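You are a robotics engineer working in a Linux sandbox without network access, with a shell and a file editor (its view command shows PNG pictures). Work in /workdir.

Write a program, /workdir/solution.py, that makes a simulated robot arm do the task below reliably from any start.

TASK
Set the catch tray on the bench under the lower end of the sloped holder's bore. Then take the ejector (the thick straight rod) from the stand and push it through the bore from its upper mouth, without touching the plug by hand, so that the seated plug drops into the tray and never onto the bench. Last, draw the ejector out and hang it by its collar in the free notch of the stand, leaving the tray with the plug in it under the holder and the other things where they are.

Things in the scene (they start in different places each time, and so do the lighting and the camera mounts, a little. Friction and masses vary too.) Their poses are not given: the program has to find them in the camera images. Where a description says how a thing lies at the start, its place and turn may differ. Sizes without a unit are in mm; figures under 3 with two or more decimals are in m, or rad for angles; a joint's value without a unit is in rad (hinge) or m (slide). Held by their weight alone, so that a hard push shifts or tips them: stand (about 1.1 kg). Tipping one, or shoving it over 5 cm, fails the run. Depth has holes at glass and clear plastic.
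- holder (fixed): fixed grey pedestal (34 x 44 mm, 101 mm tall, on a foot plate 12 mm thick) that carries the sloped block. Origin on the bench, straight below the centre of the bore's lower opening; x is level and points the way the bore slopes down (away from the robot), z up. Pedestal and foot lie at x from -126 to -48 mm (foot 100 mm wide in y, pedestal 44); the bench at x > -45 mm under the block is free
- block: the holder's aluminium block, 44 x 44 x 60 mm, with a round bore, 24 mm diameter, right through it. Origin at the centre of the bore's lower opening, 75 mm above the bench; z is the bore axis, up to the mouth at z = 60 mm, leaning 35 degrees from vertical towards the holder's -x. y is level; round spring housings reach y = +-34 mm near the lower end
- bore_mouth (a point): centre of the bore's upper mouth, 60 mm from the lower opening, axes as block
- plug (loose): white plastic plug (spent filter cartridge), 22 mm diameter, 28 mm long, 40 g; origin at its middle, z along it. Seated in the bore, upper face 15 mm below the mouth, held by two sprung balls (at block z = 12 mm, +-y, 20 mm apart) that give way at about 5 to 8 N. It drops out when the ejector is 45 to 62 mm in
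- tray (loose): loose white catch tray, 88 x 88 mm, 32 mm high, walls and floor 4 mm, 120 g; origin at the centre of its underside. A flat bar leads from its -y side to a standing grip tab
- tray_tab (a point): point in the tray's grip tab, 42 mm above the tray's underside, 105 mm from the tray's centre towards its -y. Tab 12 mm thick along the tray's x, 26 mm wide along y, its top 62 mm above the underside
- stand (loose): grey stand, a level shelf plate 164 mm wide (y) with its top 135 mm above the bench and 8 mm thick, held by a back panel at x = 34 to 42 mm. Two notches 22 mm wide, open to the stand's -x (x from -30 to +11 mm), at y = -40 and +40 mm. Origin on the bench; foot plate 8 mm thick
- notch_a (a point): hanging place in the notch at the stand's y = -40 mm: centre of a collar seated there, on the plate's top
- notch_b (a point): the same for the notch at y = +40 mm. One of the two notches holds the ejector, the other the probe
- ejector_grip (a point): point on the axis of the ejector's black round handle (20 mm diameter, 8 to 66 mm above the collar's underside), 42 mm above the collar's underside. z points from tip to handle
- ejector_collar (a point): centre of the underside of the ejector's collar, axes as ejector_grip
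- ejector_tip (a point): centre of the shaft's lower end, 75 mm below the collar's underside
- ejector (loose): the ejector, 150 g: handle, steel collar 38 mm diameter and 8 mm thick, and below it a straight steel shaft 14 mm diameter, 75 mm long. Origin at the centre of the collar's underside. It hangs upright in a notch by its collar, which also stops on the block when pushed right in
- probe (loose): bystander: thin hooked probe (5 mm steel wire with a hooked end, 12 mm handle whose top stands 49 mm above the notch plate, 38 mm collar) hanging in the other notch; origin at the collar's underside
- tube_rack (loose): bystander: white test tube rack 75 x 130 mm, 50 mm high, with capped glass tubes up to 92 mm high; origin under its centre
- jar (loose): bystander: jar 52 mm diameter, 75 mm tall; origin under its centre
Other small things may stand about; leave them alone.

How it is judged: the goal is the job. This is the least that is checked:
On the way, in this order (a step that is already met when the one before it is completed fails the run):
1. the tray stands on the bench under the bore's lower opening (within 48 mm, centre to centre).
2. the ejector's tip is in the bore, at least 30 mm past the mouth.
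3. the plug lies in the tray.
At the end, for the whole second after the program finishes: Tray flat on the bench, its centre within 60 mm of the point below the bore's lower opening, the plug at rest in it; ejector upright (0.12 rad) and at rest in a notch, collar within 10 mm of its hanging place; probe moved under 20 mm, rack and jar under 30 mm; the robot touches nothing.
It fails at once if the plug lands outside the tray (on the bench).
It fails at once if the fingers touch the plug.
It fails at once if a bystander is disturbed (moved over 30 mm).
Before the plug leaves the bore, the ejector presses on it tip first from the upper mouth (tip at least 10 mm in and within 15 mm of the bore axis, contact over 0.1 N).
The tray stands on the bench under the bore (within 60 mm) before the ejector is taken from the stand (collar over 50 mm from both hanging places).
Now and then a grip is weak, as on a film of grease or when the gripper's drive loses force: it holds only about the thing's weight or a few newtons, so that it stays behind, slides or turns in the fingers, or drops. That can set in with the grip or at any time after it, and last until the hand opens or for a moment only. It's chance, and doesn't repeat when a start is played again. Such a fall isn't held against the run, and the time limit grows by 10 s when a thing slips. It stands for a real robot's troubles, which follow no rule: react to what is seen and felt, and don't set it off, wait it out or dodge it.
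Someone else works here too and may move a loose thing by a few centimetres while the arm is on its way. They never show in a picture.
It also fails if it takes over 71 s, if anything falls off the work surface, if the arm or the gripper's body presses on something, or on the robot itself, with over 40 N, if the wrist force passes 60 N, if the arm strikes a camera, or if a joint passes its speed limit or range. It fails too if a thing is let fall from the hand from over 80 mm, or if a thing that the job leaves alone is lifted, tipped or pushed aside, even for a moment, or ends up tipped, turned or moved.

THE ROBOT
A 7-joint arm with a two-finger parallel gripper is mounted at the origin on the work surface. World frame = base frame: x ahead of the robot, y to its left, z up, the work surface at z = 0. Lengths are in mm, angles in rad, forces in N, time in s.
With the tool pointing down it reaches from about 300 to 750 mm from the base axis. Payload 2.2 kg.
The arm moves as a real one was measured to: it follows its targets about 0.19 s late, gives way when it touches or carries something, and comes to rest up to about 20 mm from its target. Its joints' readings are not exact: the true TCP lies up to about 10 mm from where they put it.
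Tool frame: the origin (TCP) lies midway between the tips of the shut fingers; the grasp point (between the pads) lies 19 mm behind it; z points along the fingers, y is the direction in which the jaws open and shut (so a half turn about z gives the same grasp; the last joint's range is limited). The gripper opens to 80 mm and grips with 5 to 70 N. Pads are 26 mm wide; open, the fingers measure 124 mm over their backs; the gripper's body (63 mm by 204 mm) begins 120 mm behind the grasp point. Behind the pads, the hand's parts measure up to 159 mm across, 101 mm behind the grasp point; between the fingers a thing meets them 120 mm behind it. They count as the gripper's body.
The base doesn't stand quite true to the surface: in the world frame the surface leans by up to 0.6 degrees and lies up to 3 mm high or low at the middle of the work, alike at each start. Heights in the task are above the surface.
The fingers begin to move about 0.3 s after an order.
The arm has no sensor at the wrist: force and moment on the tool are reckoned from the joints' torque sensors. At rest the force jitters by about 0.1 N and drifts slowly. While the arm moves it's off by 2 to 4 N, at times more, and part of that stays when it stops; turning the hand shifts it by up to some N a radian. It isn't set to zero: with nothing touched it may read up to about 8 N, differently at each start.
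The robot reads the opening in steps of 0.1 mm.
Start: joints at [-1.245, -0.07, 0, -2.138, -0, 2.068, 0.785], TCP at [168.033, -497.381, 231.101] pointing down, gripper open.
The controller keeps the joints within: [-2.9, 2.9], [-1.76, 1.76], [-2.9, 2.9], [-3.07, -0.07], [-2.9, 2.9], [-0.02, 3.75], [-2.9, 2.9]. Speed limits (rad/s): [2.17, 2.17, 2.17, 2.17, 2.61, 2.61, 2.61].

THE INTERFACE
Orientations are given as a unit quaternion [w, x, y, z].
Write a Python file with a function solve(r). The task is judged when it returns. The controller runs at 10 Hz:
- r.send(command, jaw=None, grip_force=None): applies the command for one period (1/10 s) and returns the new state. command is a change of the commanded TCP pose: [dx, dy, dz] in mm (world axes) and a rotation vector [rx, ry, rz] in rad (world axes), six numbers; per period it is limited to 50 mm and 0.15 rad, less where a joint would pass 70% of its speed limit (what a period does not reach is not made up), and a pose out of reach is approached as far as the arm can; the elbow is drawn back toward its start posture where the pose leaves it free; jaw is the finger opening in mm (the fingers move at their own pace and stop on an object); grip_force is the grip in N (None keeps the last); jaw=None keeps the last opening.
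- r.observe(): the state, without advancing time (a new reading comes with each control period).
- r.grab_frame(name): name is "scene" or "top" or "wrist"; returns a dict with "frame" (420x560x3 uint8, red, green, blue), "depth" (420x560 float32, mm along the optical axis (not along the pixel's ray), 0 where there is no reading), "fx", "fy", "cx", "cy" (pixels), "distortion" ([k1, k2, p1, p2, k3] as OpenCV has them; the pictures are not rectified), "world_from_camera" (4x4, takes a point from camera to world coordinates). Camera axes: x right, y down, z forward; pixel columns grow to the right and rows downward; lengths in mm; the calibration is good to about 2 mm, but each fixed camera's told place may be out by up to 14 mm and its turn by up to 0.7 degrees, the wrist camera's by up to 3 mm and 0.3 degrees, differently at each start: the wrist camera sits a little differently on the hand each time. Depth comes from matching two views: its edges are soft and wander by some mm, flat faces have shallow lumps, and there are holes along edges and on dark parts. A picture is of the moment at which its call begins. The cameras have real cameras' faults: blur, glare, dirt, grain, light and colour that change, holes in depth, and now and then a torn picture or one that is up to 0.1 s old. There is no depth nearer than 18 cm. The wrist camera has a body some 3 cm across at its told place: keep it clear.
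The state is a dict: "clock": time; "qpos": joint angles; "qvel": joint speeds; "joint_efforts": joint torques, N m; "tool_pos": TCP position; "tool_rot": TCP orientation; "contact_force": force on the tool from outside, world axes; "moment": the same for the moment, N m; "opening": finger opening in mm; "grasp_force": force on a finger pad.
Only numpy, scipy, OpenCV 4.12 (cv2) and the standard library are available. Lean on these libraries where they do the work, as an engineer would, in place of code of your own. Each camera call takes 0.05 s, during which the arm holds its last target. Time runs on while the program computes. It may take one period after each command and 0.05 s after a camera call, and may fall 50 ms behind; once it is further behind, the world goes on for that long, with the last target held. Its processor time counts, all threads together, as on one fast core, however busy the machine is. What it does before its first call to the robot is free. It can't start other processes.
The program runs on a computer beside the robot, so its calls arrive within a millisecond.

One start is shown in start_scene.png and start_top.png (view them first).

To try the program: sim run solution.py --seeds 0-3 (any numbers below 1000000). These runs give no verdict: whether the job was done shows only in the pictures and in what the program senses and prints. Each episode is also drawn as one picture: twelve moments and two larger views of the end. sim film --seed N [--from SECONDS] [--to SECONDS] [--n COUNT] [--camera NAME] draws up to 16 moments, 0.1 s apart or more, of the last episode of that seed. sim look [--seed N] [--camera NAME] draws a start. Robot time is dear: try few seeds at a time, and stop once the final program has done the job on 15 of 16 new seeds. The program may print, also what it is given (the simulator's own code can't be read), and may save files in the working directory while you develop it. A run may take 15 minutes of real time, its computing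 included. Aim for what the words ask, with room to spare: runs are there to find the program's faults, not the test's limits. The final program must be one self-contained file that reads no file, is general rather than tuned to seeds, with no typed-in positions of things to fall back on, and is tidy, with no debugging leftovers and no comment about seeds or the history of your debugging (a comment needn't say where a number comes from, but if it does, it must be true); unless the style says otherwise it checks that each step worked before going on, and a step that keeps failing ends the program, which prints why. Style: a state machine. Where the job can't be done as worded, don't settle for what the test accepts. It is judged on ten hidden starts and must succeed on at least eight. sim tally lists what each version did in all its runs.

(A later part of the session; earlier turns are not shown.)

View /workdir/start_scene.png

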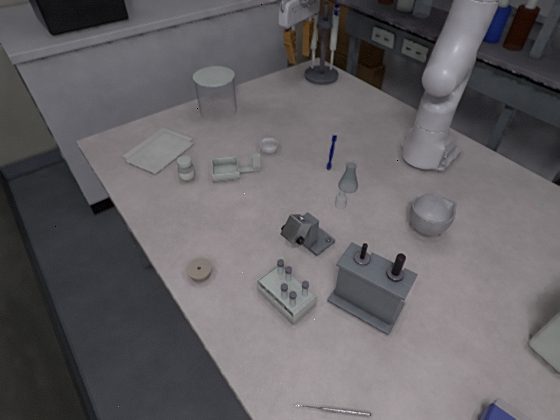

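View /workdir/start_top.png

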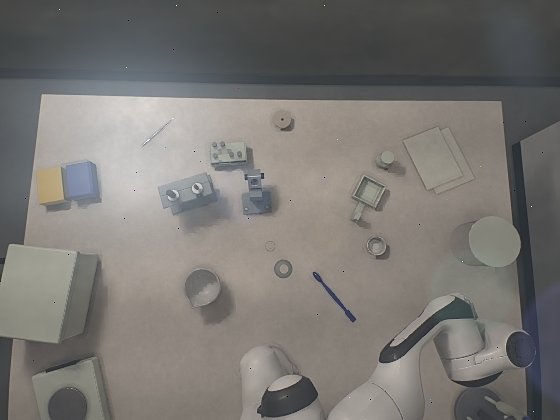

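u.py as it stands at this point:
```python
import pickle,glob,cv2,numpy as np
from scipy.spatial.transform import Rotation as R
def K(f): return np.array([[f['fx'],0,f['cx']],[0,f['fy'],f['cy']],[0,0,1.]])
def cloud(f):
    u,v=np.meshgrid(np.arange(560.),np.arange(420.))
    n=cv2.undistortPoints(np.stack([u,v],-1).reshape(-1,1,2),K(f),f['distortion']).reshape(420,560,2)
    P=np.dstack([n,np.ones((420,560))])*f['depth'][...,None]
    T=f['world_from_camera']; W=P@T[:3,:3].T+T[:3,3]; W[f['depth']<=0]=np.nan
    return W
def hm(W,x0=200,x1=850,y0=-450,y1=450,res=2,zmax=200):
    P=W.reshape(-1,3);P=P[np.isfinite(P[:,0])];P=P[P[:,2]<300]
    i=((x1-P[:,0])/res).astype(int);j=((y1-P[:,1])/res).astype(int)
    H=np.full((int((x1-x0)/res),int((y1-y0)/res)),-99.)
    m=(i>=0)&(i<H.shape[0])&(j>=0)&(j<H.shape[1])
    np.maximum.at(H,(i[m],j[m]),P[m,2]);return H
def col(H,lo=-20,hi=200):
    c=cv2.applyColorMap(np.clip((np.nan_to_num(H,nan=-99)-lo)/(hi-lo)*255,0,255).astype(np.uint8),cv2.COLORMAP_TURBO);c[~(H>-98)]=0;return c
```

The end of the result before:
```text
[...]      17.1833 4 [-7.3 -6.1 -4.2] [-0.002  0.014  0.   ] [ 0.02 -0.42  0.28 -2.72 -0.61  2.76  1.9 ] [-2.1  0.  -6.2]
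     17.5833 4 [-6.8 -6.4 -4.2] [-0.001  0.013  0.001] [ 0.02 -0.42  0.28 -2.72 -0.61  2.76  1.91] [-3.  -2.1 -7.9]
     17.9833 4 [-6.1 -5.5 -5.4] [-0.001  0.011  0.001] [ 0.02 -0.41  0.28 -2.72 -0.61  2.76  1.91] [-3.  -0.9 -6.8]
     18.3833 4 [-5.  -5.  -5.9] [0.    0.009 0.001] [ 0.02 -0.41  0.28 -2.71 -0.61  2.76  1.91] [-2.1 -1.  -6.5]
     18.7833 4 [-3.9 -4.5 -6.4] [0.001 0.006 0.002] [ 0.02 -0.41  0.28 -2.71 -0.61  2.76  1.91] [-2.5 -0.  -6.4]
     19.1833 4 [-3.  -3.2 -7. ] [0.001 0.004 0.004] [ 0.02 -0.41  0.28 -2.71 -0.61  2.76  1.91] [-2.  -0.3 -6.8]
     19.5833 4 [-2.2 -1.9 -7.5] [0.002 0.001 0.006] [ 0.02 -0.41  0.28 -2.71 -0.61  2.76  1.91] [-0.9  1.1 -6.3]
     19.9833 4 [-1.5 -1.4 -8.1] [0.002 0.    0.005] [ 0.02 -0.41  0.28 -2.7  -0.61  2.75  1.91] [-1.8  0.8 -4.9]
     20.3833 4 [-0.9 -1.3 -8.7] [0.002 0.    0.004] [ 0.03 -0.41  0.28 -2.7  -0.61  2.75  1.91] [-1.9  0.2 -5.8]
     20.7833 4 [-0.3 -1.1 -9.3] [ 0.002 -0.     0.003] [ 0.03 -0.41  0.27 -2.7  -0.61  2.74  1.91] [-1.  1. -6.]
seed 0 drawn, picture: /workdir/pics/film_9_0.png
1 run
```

```bash
cd /workdir; python3 -c "
from u import *
fr,log=pickle.load(open(glob.glob('data/e*.pkl')[0],'rb'))
o=[]
for n in ('tray','holder','stand','bore'):
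    f=fr[n][1]
    o.append(cv2.resize(np.hstack([f['frame'][...,::-1],col(cloud(f)[...,2])]),None,fx=1.5,fy=1.5))
cv2.imwrite('pics/h.png',np.vstack(o[:2]));cv2.imwrite('pics/w.png',np.vstack(o[2:]))
"
```

View /workdir/pics/h.png

View /workdir/pics/w.png

View /workdir/pics/film_9_0.png

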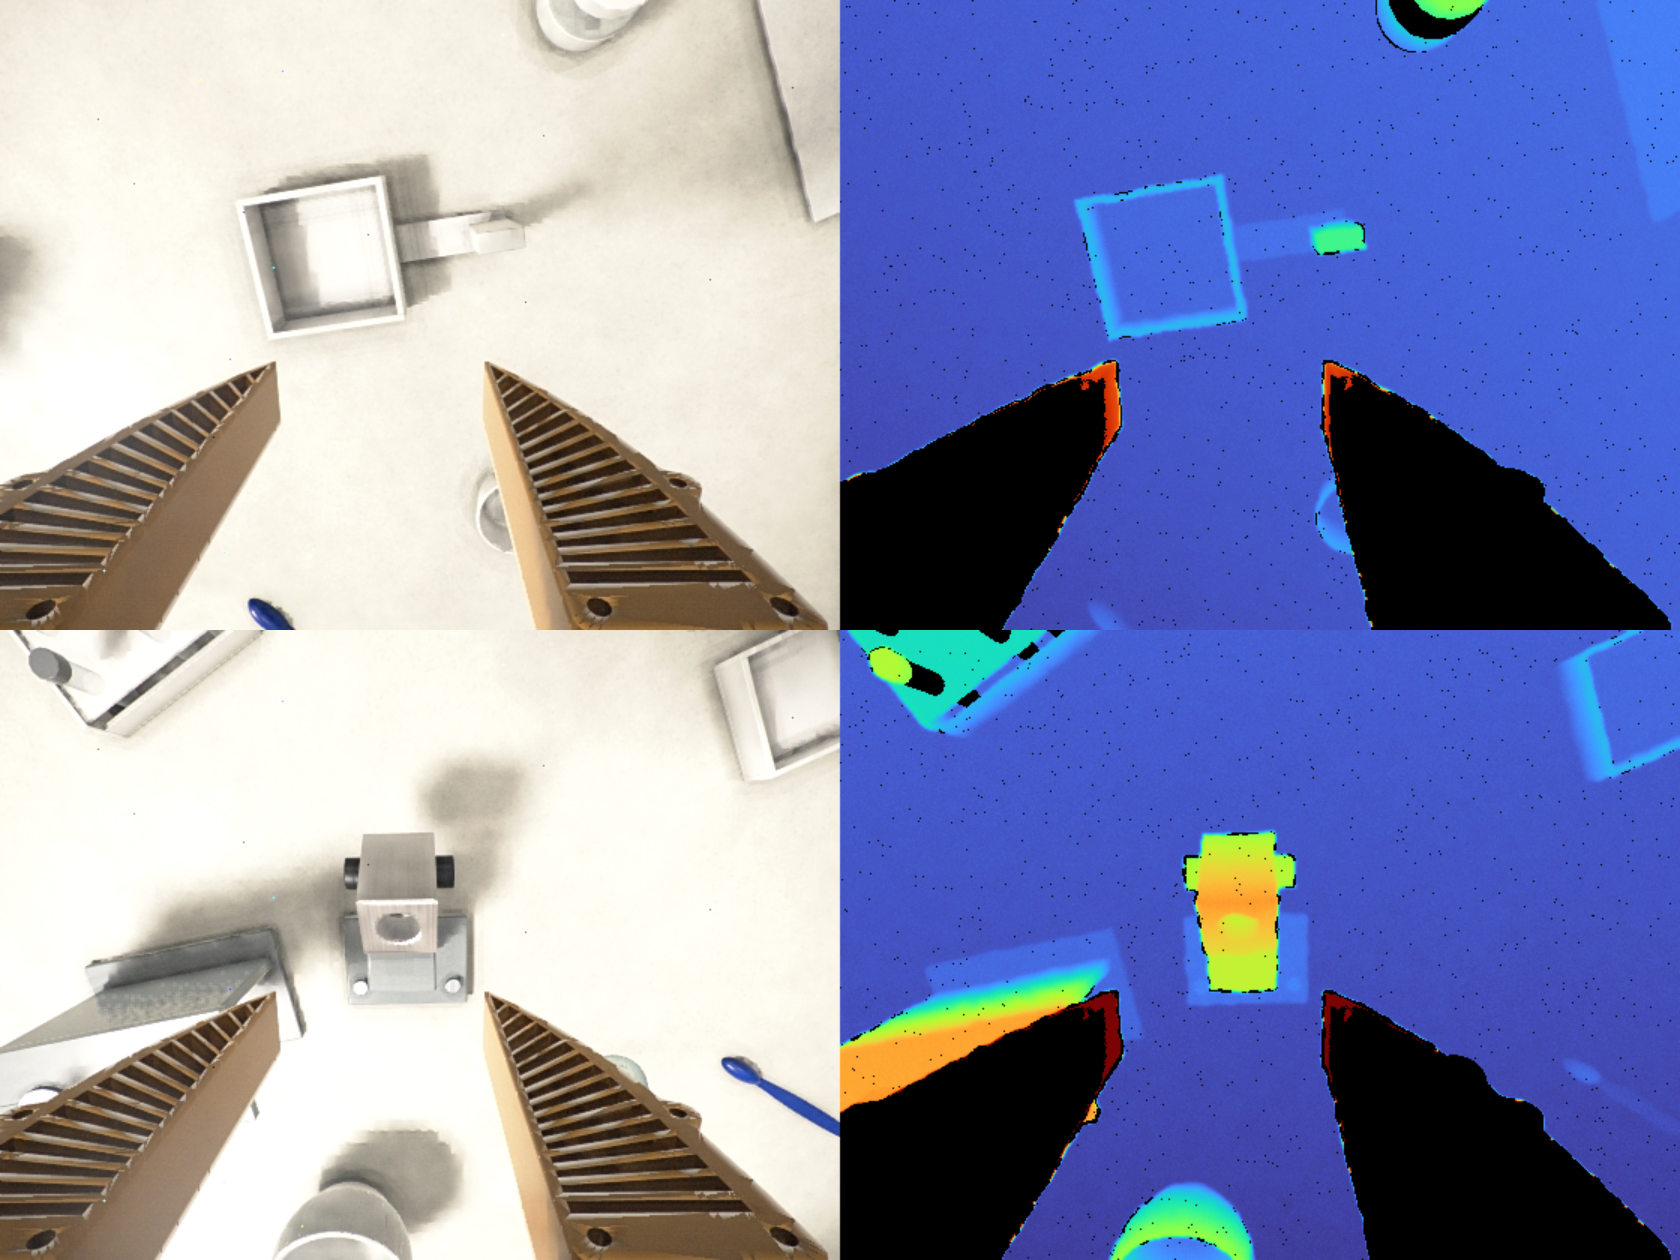

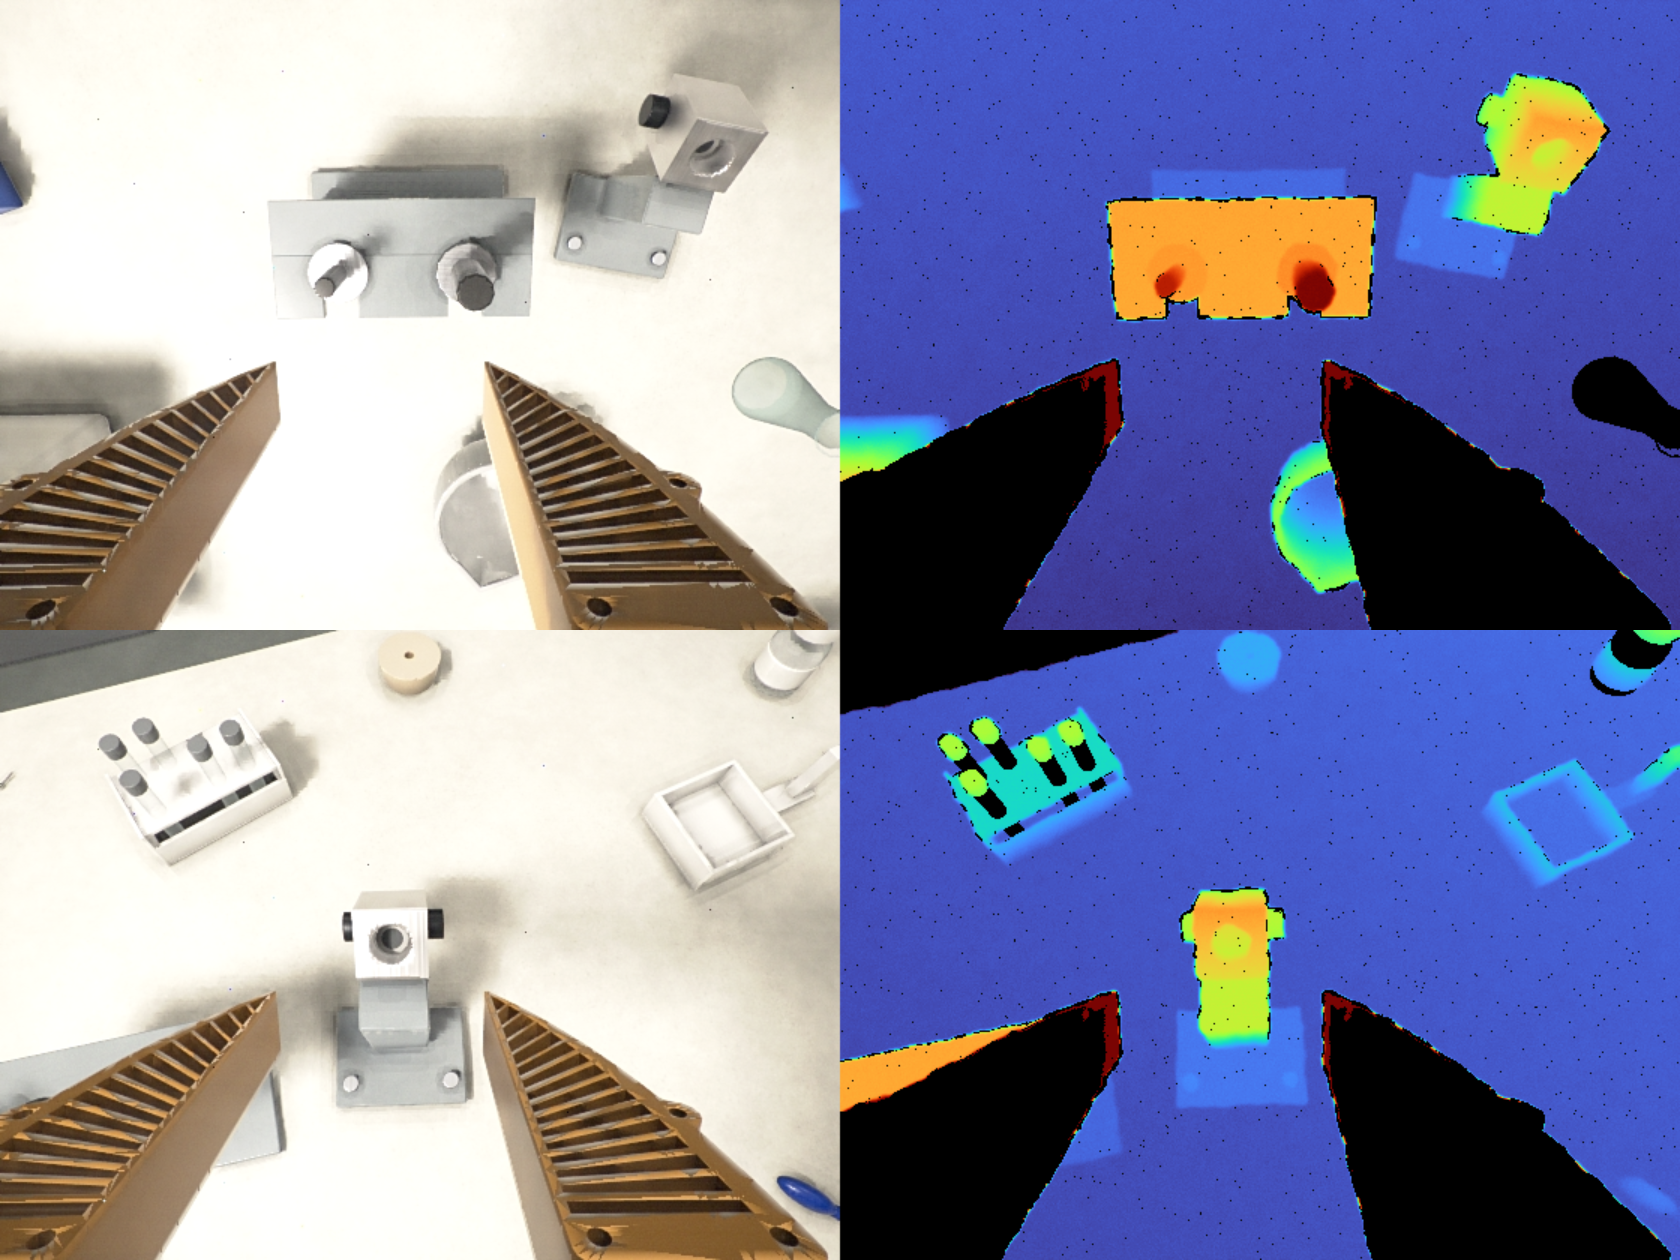

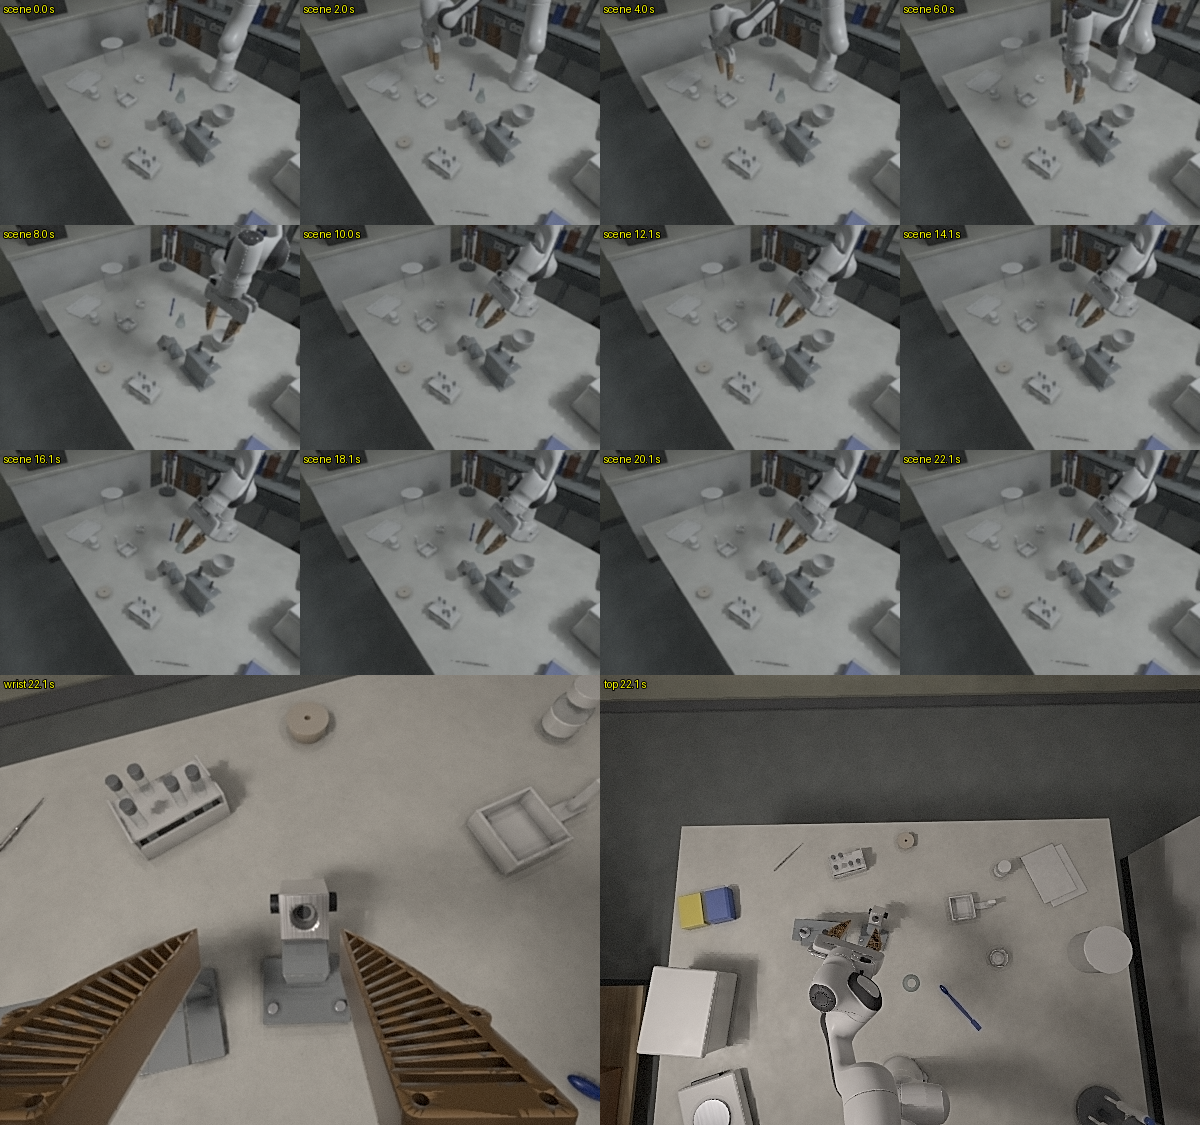

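```bash
cd /workdir; cat > kin.py <<'E'
import numpy as np
from scipy.spatial.transform import Rotation as R
DH=[(0,333,0),(0,0,-np.pi/2),(0,316,np.pi/2),(82.5,0,np.pi/2),(-82.5,384,-np.pi/2),(0,0,np.pi/2),(88,0,np.pi/2)]
def fk(q,L=107):
    T=np.eye(4);Z=[];O=[]
    for (a,d,al),t in zip(DH,q):
        c,s,ca,sa=np.cos(t),np.sin(t),np.cos(al),np.sin(al)
        T=T@np.array([[c,-s,0,a],[s*ca,c*ca,-sa,-d*sa],[s*sa,c*sa,ca,d*ca],[0,0,0,1]]);Z.append(T[:3,2]);O.append(T[:3,3])
    E=np.eye(4);E[:3,:3]=R.from_euler('z',-np.pi/4).as_matrix();E[2,3]=L
    T=T@E;Z=np.array(Z);O=np.array(O)
    return T,np.vstack([np.cross(Z,T[:3,3]-O).T,Z.T])
E
cat > id.py <<'E'
import sys;sys.path.insert(0,'/workdir')
import numpy as np,pickle
from scipy.spatial.transform import Rotation as R
def down(yaw,tilt=0): return R.from_euler('z',yaw)*R.from_euler('y',-tilt)*R.from_euler('x',np.pi)
def solve(r):
    s=r.observe();log=[]
    cp=s['tool_pos'].copy();cr=R.from_quat(s['tool_rot'],scalar_first=True);log.append((cp,cr.as_quat(),s))
    def go(p,q,n,hold):
        nonlocal cp,cr
        d=np.array(p)-cp;w=(q*cr.inv()).as_rotvec()
        u=np.linspace(0,1,n+1);u=np.diff(u*u*(3-2*u))
        for k in list(u)+[0]*hold:
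            s=r.send(np.r_[d*k,w*k]);cp=cp+d*k;cr=R.from_rotvec(w*k)*cr;log.append((cp,cr.as_quat(),s))
    go([480,0,300],down(0,.5),25,8)
    g=np.random.default_rng(1);p0=cp.copy();r0=cr
    for i in range(24):
        a=[25,25,8,4][i%4]
        go(p0+g.uniform(-a,a,3),R.from_rotvec(g.uniform(-a,a,3)/300)*r0,[1,6,3][i%3],6)
    pickle.dump(log,open(f'/workdir/data/id{int(s["contact_force"][0]*100)}.pkl','wb'))
E
sim run id.py --seeds 1-2 | grep -v drawn; python3 -c "
from kin import *;import pickle,glob
fr,log=pickle.load(open(glob.glob('data/e*.pkl')[0],'rb'))
for c,q,s in log[::40]:
    T,J=fk(s['qpos']);print(T[:3,:3].T@(s['tool_pos']-T[:3,3]),(R.from_matrix(T[:3,:3]).inv()*R.from_quat(s['tool_rot'],scalar_first=True)).as_rotvec())
"; ls data
```

```text
seed 1: ran (27.0 s)
  peaks (forces smoothed over 0.04 s; joint_speed as a share of its limit): {'wrist_N': 3.24, 'joint_speed': 0.31}
seed 2: ran (27.0 s)
  peaks (forces smoothed over 0.04 s; joint_speed as a share of its limit): {'wrist_N': 3.24, 'joint_speed': 0.31}
2 run
[ 5.15324555e-14 -7.10480684e-13  2.05300000e+02] [1.75879278e-15 7.95804400e-17 3.98163397e-04]
[ 1.46341342e-13 -5.69904120e-13  2.05300000e+02] [1.72295989e-15 4.09448953e-16 3.98163397e-04]
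[-3.10702346e-13 -5.52801831e-13  2.05300000e+02] [ 1.49592796e-15 -9.53945452e-16  3.98163397e-04]
[-2.74878250e-13 -7.76096982e-13  2.05300000e+02] [ 1.69309012e-15 -5.79397645e-16  3.98163397e-04]
[-2.98204035e-13 -7.67444093e-13  2.05300000e+02] [ 1.52655667e-15 -6.92154671e-16  3.98163397e-04]
c0_95767.pkl
c1_11493.pkl
c2_11546.pkl
c3_11609.pkl
c4_11839.pkl
c5_17514.pkl
c6_17515.pkl
c7_17887.pkl
e586_66.pkl
id-16.pkl
id-35.pkl
```

```bash
cd /workdir; sed -i 's/L=107/L=312.3/' kin.py; cat > plot.py <<'E'
import numpy as np,cv2
def plot(rows,fn,W=1800,H=170):
    im=np.full((H*len(rows),W,3),255,np.uint8);C=[(200,0,0),(0,0,220),(0,150,0),(0,0,0)]
    for i,(name,*ys) in enumerate(rows):
        lo=min(np.min(y) for y in ys);hi=max(np.max(y) for y in ys)+1e-9
        f=lambda y:(i*H+H-5-(y-lo)/(hi-lo)*(H-10))
        if lo<0<hi:cv2.line(im,(0,int(f(0))),(W,int(f(0))),(200,200,200))
        for y,c in zip(ys,C):cv2.polylines(im,[np.c_[np.linspace(0,W,len(y)),f(np.array(y))].astype(np.int32)],False,c,1,cv2.LINE_AA)
        cv2.putText(im,f'{name} {lo:.3f}..{hi:.3f}',(3,i*H+14),0,.5,(0,0,0));cv2.line(im,(0,i*H),(W,i*H),(0,0,0))
    cv2.imwrite(fn,im)
E
python3 -c "
from kin import *;from plot import plot;import pickle,glob
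L=[pickle.load(open(f,'rb')) for f in glob.glob('data/id*.pkl')]
Q=[np.array([s['qpos'] for c,q,s in l]) for l in L];print(abs(Q[0]-Q[1]).max(0))
E=[]
for c,q,s in L[0]:
    T,J=fk(s['qpos']);e=np.r_[c-s['tool_pos'],(R.from_quat(q)*R.from_quat(s['tool_rot'],scalar_first=True).inv()).as_rotvec()]
    E.append(np.linalg.pinv(J)@e)
E=np.array(E)
plot([(f'q{j+1}',Q[0][30:,j],(Q[0]+E)[30:,j],Q[1][30:,j]) for j in range(7)]+[('xyz'[k],[s['tool_pos'][k] for c,q,s in L[0][30:]],[c[k] for c,q,s in L[0][30:]]) for k in range(3)],'pics/h.png')
"
```

View /workdir/pics/h.png

```text
[2.44110039e-05 2.84384373e-05 1.70347983e-05 2.65397653e-05
 2.34512688e-05 2.38302674e-05 2.28049856e-05]
```

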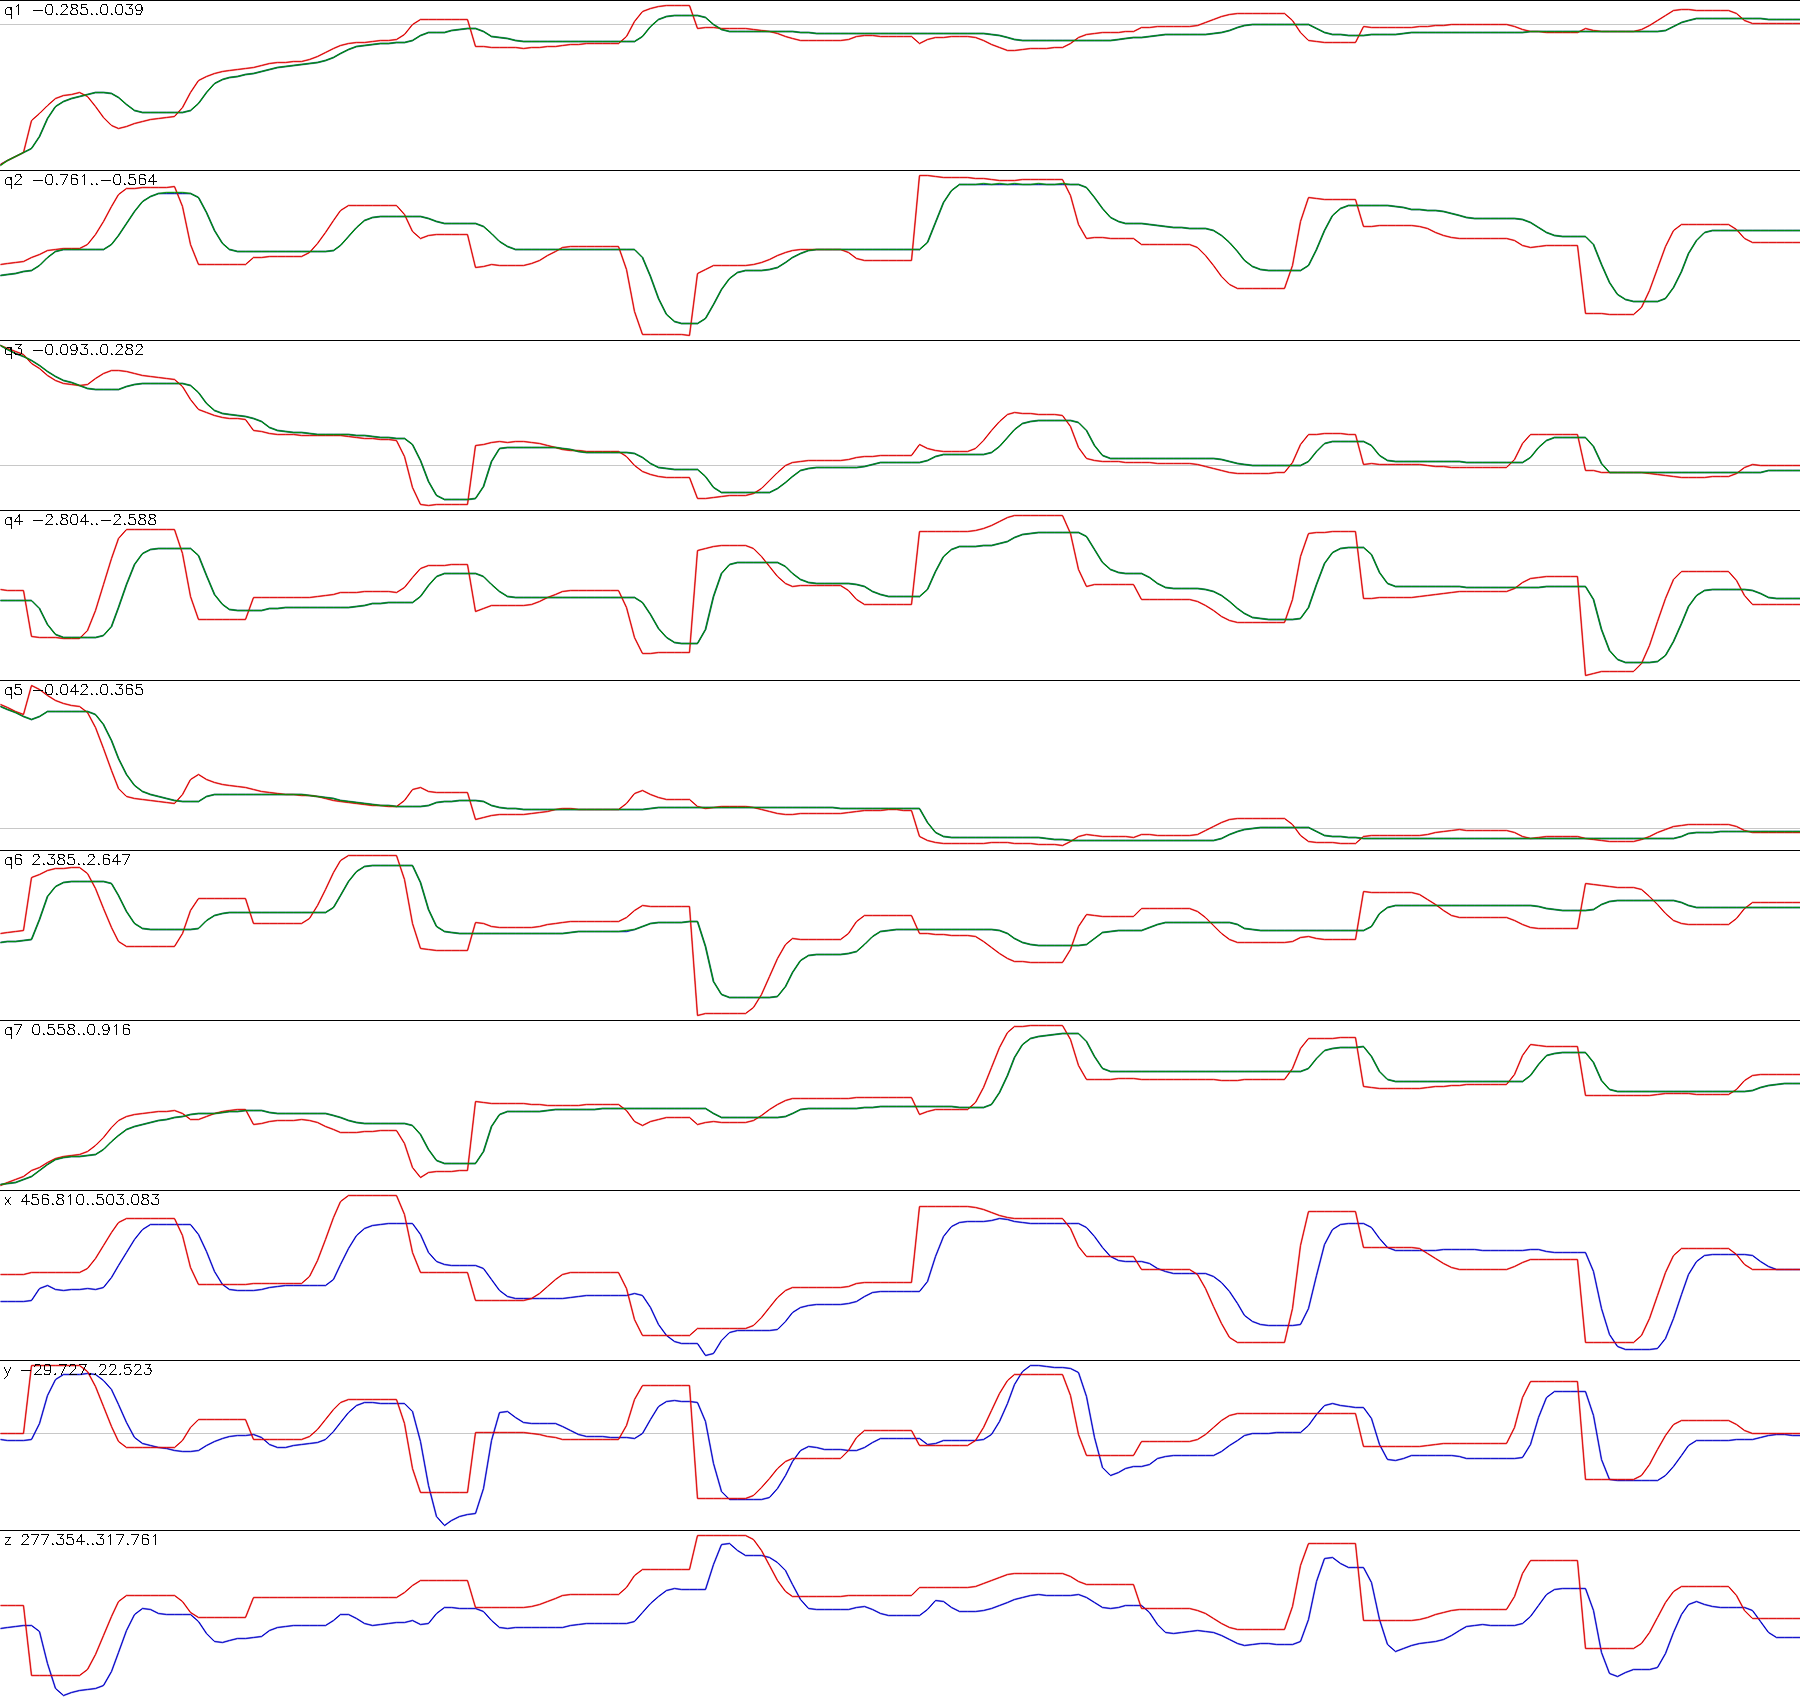

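```bash
cd /workdir; cat > fit.py <<'E'
from kin import *;from plot import plot;import pickle,glob
from scipy.optimize import least_squares
np.set_printoptions(precision=3,suppress=True,linewidth=150)
L=pickle.load(open(glob.glob('data/id*.pkl')[0],'rb'))
q0=np.array([-1.245, -0.07, 0, -2.138, -0, 2.068, 0.785])
Q=np.array([s['qpos'] for c,q,s in L]);V=np.array([s['qvel'] for c,q,s in L])
Js=np.array([fk(q)[1] for q in Q]);Js[:,:3]/=1000
def cmds(k):
    q=Q[0].copy();o=[]
    for c,r,s in L:
        T,J=fk(q);q=q+k*(np.eye(7)-np.linalg.pinv(J)@J)@(q0-q)
        for _ in range(3):
            T,J=fk(q);q=q+np.linalg.pinv(J)@np.r_[c-T[:3,3],(R.from_quat(r)*R.from_matrix(T[:3,:3]).inv()).as_rotvec()]
        o.append(q)
    return np.array(o)
for k in (.01,.02,.03,.04,.05,.08,.1): print(k,np.std((cmds(k)-Q)[33:],0))
ks=np.array([.02,.03,.04,.05,.06,.08,.1,.15,.2]);CS=np.array([cmds(k) for k in ks])
from scipy.interpolate import CubicSpline
CS=CubicSpline(ks,CS)
Kq=np.array([40,30,50,25,35,25,10.])
idx=np.arange(30,len(Q)-5)
def sim(p,N=5):
    f=p[:7];b=p[7:14];kx,kr,tau,k,dl=p[14:19];C=CS(k)
    J=Js[idx];K=np.diag(Kq)+np.einsum('nij,i,nik->njk',J,[kx]*3+[kr]*3,J)
    q=Q[idx].copy();out=[];Kd=np.einsum('njj->nj',K);v=np.zeros_like(q)
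    for n in range(1,N+1):
        for u in (.125,.375,.625,.875):
            t=idx+n-1+u-dl;i=np.floor(t).astype(int);a=(t-i)[:,None];c=C[i]*(1-a)+C[i+1]*a
            T=np.einsum('njk,nk->nj',K,c-q)+b
            for it in range(3):
              for j in range(7):
                g=T[:,j]-np.einsum('nk,nk->n',K[:,j],v)*tau+Kd[:,j]*v[:,j]*tau
                v[:,j]=np.sign(g)*np.maximum(abs(g)-f[j],0)/(Kd[:,j]*tau)
            q+=v*.025
        out.append(q-Q[idx+n])
    return np.array(out)
p=np.r_[[.8]*4,[.6]*3,np.zeros(7),400,15,.15,.05,.3]
r=least_squares(lambda p:sim(p).ravel(),p,x_scale=np.r_[np.ones(14),300,10,.1,.05,1],max_nfev=25,loss='soft_l1',f_scale=.002)
print(r.x,sim(r.x)[-1].std(0));np.save('fit.npy',r.x)
E
python3 fit.py
```

```text
0.01 [0.046 0.03  0.044 0.033 0.047 0.033 0.046]
0.02 [0.047 0.03  0.046 0.033 0.049 0.032 0.047]
0.03 [0.051 0.03  0.05  0.033 0.052 0.032 0.049]
0.04 [0.054 0.03  0.053 0.033 0.056 0.032 0.05 ]
0.05 [0.057 0.03  0.055 0.033 0.058 0.032 0.052]
0.08 [0.061 0.031 0.06  0.033 0.062 0.033 0.054]
0.1 [0.063 0.031 0.061 0.033 0.064 0.033 0.055]
Traceback (most recent call last):
  File "/workdir/fit.py", line 38, in <module>
    r=least_squares(lambda p:sim(p).ravel(),p,x_scale=np.r_[np.ones(14),300,10,.1,.05,1],max_nfev=25,loss='soft_l1',f_scale=.002)
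  File "/workdir/fit.py", line 38, in <lambda>
    r=least_squares(lambda p:sim(p).ravel(),p,x_scale=np.r_[np.ones(14),300,10,.1,.05,1],max_nfev=25,loss='soft_l1',f_scale=.002)
                             ~~~^^^
  File "/workdir/fit.py", line 28, in sim
    t=idx+n-1+u-dl;i=np.floor(t).astype(int);a=(t-i)[:,None];c=C[i]*(1-a)+C[i+1]*a
                                                                          ~^^^^^
IndexError: index 258 is out of bounds for axis 0 with size 258
```

```bash
cd /workdir; sed -i 's/ks=np.array(\[.*\]);CS=/ks=np.array([.002,.005,.01,.015,.02,.03,.05]);CS=/; s/len(Q)-5)/len(Q)-8)/; s/400,15,.15,.05,.3/400,15,.15,.015,.3/; /^for k in (.01/d' fit.py; python3 fit.py
```

```text
[  5.801   0.91    0.991   0.318   2.967   0.927   0.493   8.746   2.224 -11.743  -2.309  -8.771  -0.454   1.925 255.569  31.548   0.131   0.087
   0.923] [0.013 0.008 0.017 0.006 0.01  0.007 0.01 ]
```

```bash
cd /workdir; cat > fit2.py <<'E'
src=open('fit.py').read().split('p=np.r_[[.8]')[0];exec(src)
rows=[]
C=CS(.015)
for k in (.005,.01,.02,.03): print(k,(CS(k)-Q)[[20,30,40,60,80,120,200]][:,[0,2,4]].ravel())
J=Js;K=np.diag(Kq)+np.einsum('nij,i,nik->njk',J,[400]*3+[15]*3,J)
E=np.array([np.linalg.pinv(fk(s['qpos'])[1])@np.r_[c-s['tool_pos'],(R.from_quat(q)*R.from_quat(s['tool_rot'],scalar_first=True).inv()).as_rotvec()] for c,q,s in L])
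lo=np.r_[np.zeros(7),-np.ones(7)*.8,0,0,.03,.002,0];hi=np.r_[np.ones(7)*3,np.ones(7)*.8,1500,40,.4,.05,1.9]
for kx,kr in ((50,2),(400,15)):
  p=np.r_[[.6]*4,[.5]*3,np.zeros(7),kx,kr,.12,.01,.8]
  r=least_squares(lambda p:sim(p).ravel(),p,bounds=(lo,hi),x_scale=np.r_[np.ones(14),300,10,.1,.02,1],max_nfev=30,loss='soft_l1',f_scale=.002,diff_step=None)
  print(r.x,r.cost,sim(r.x)[-1].std(0))
np.save('fit.npy',r.x)
E
python3 fit2.py
```

```text
0.005 [-0.004  0.115  0.133 -0.157  0.151  0.173 -0.224  0.234  0.284 -0.306  0.312  0.399 -0.347  0.355  0.415 -0.421  0.35   0.371 -0.419  0.399  0.388]
0.01 [-0.001  0.111  0.129 -0.149  0.144  0.165 -0.212  0.222  0.271 -0.288  0.295  0.379 -0.324  0.332  0.389 -0.394  0.327  0.348 -0.394  0.376  0.362]
0.02 [ 0.006  0.105  0.122 -0.134  0.13   0.149 -0.192  0.203  0.249 -0.262  0.27   0.349 -0.294  0.303  0.355 -0.369  0.305  0.326 -0.379  0.363  0.347]
0.03 [ 0.012  0.1    0.116 -0.122  0.119  0.137 -0.177  0.188  0.232 -0.245  0.253  0.33  -0.278  0.287  0.337 -0.361  0.298  0.319 -0.376  0.36   0.345]
[ 3.     0.778  3.     0.046  3.     0.487  3.     0.8    0.8   -0.8   -0.633 -0.8    0.8    0.8    0.    16.118  0.4    0.05   0.261] 0.7724213795262306 [0.028 0.013 0.035 0.01  0.029 0.01  0.028]
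[ 3.     0.778  3.     0.046  3.     0.486  3.     0.8    0.8   -0.8   -0.633 -0.8    0.8    0.8    0.    16.121  0.4    0.05   0.261] 0.7724213811278461 [0.028 0.013 0.035 0.01  0.029 0.01  0.028]
```

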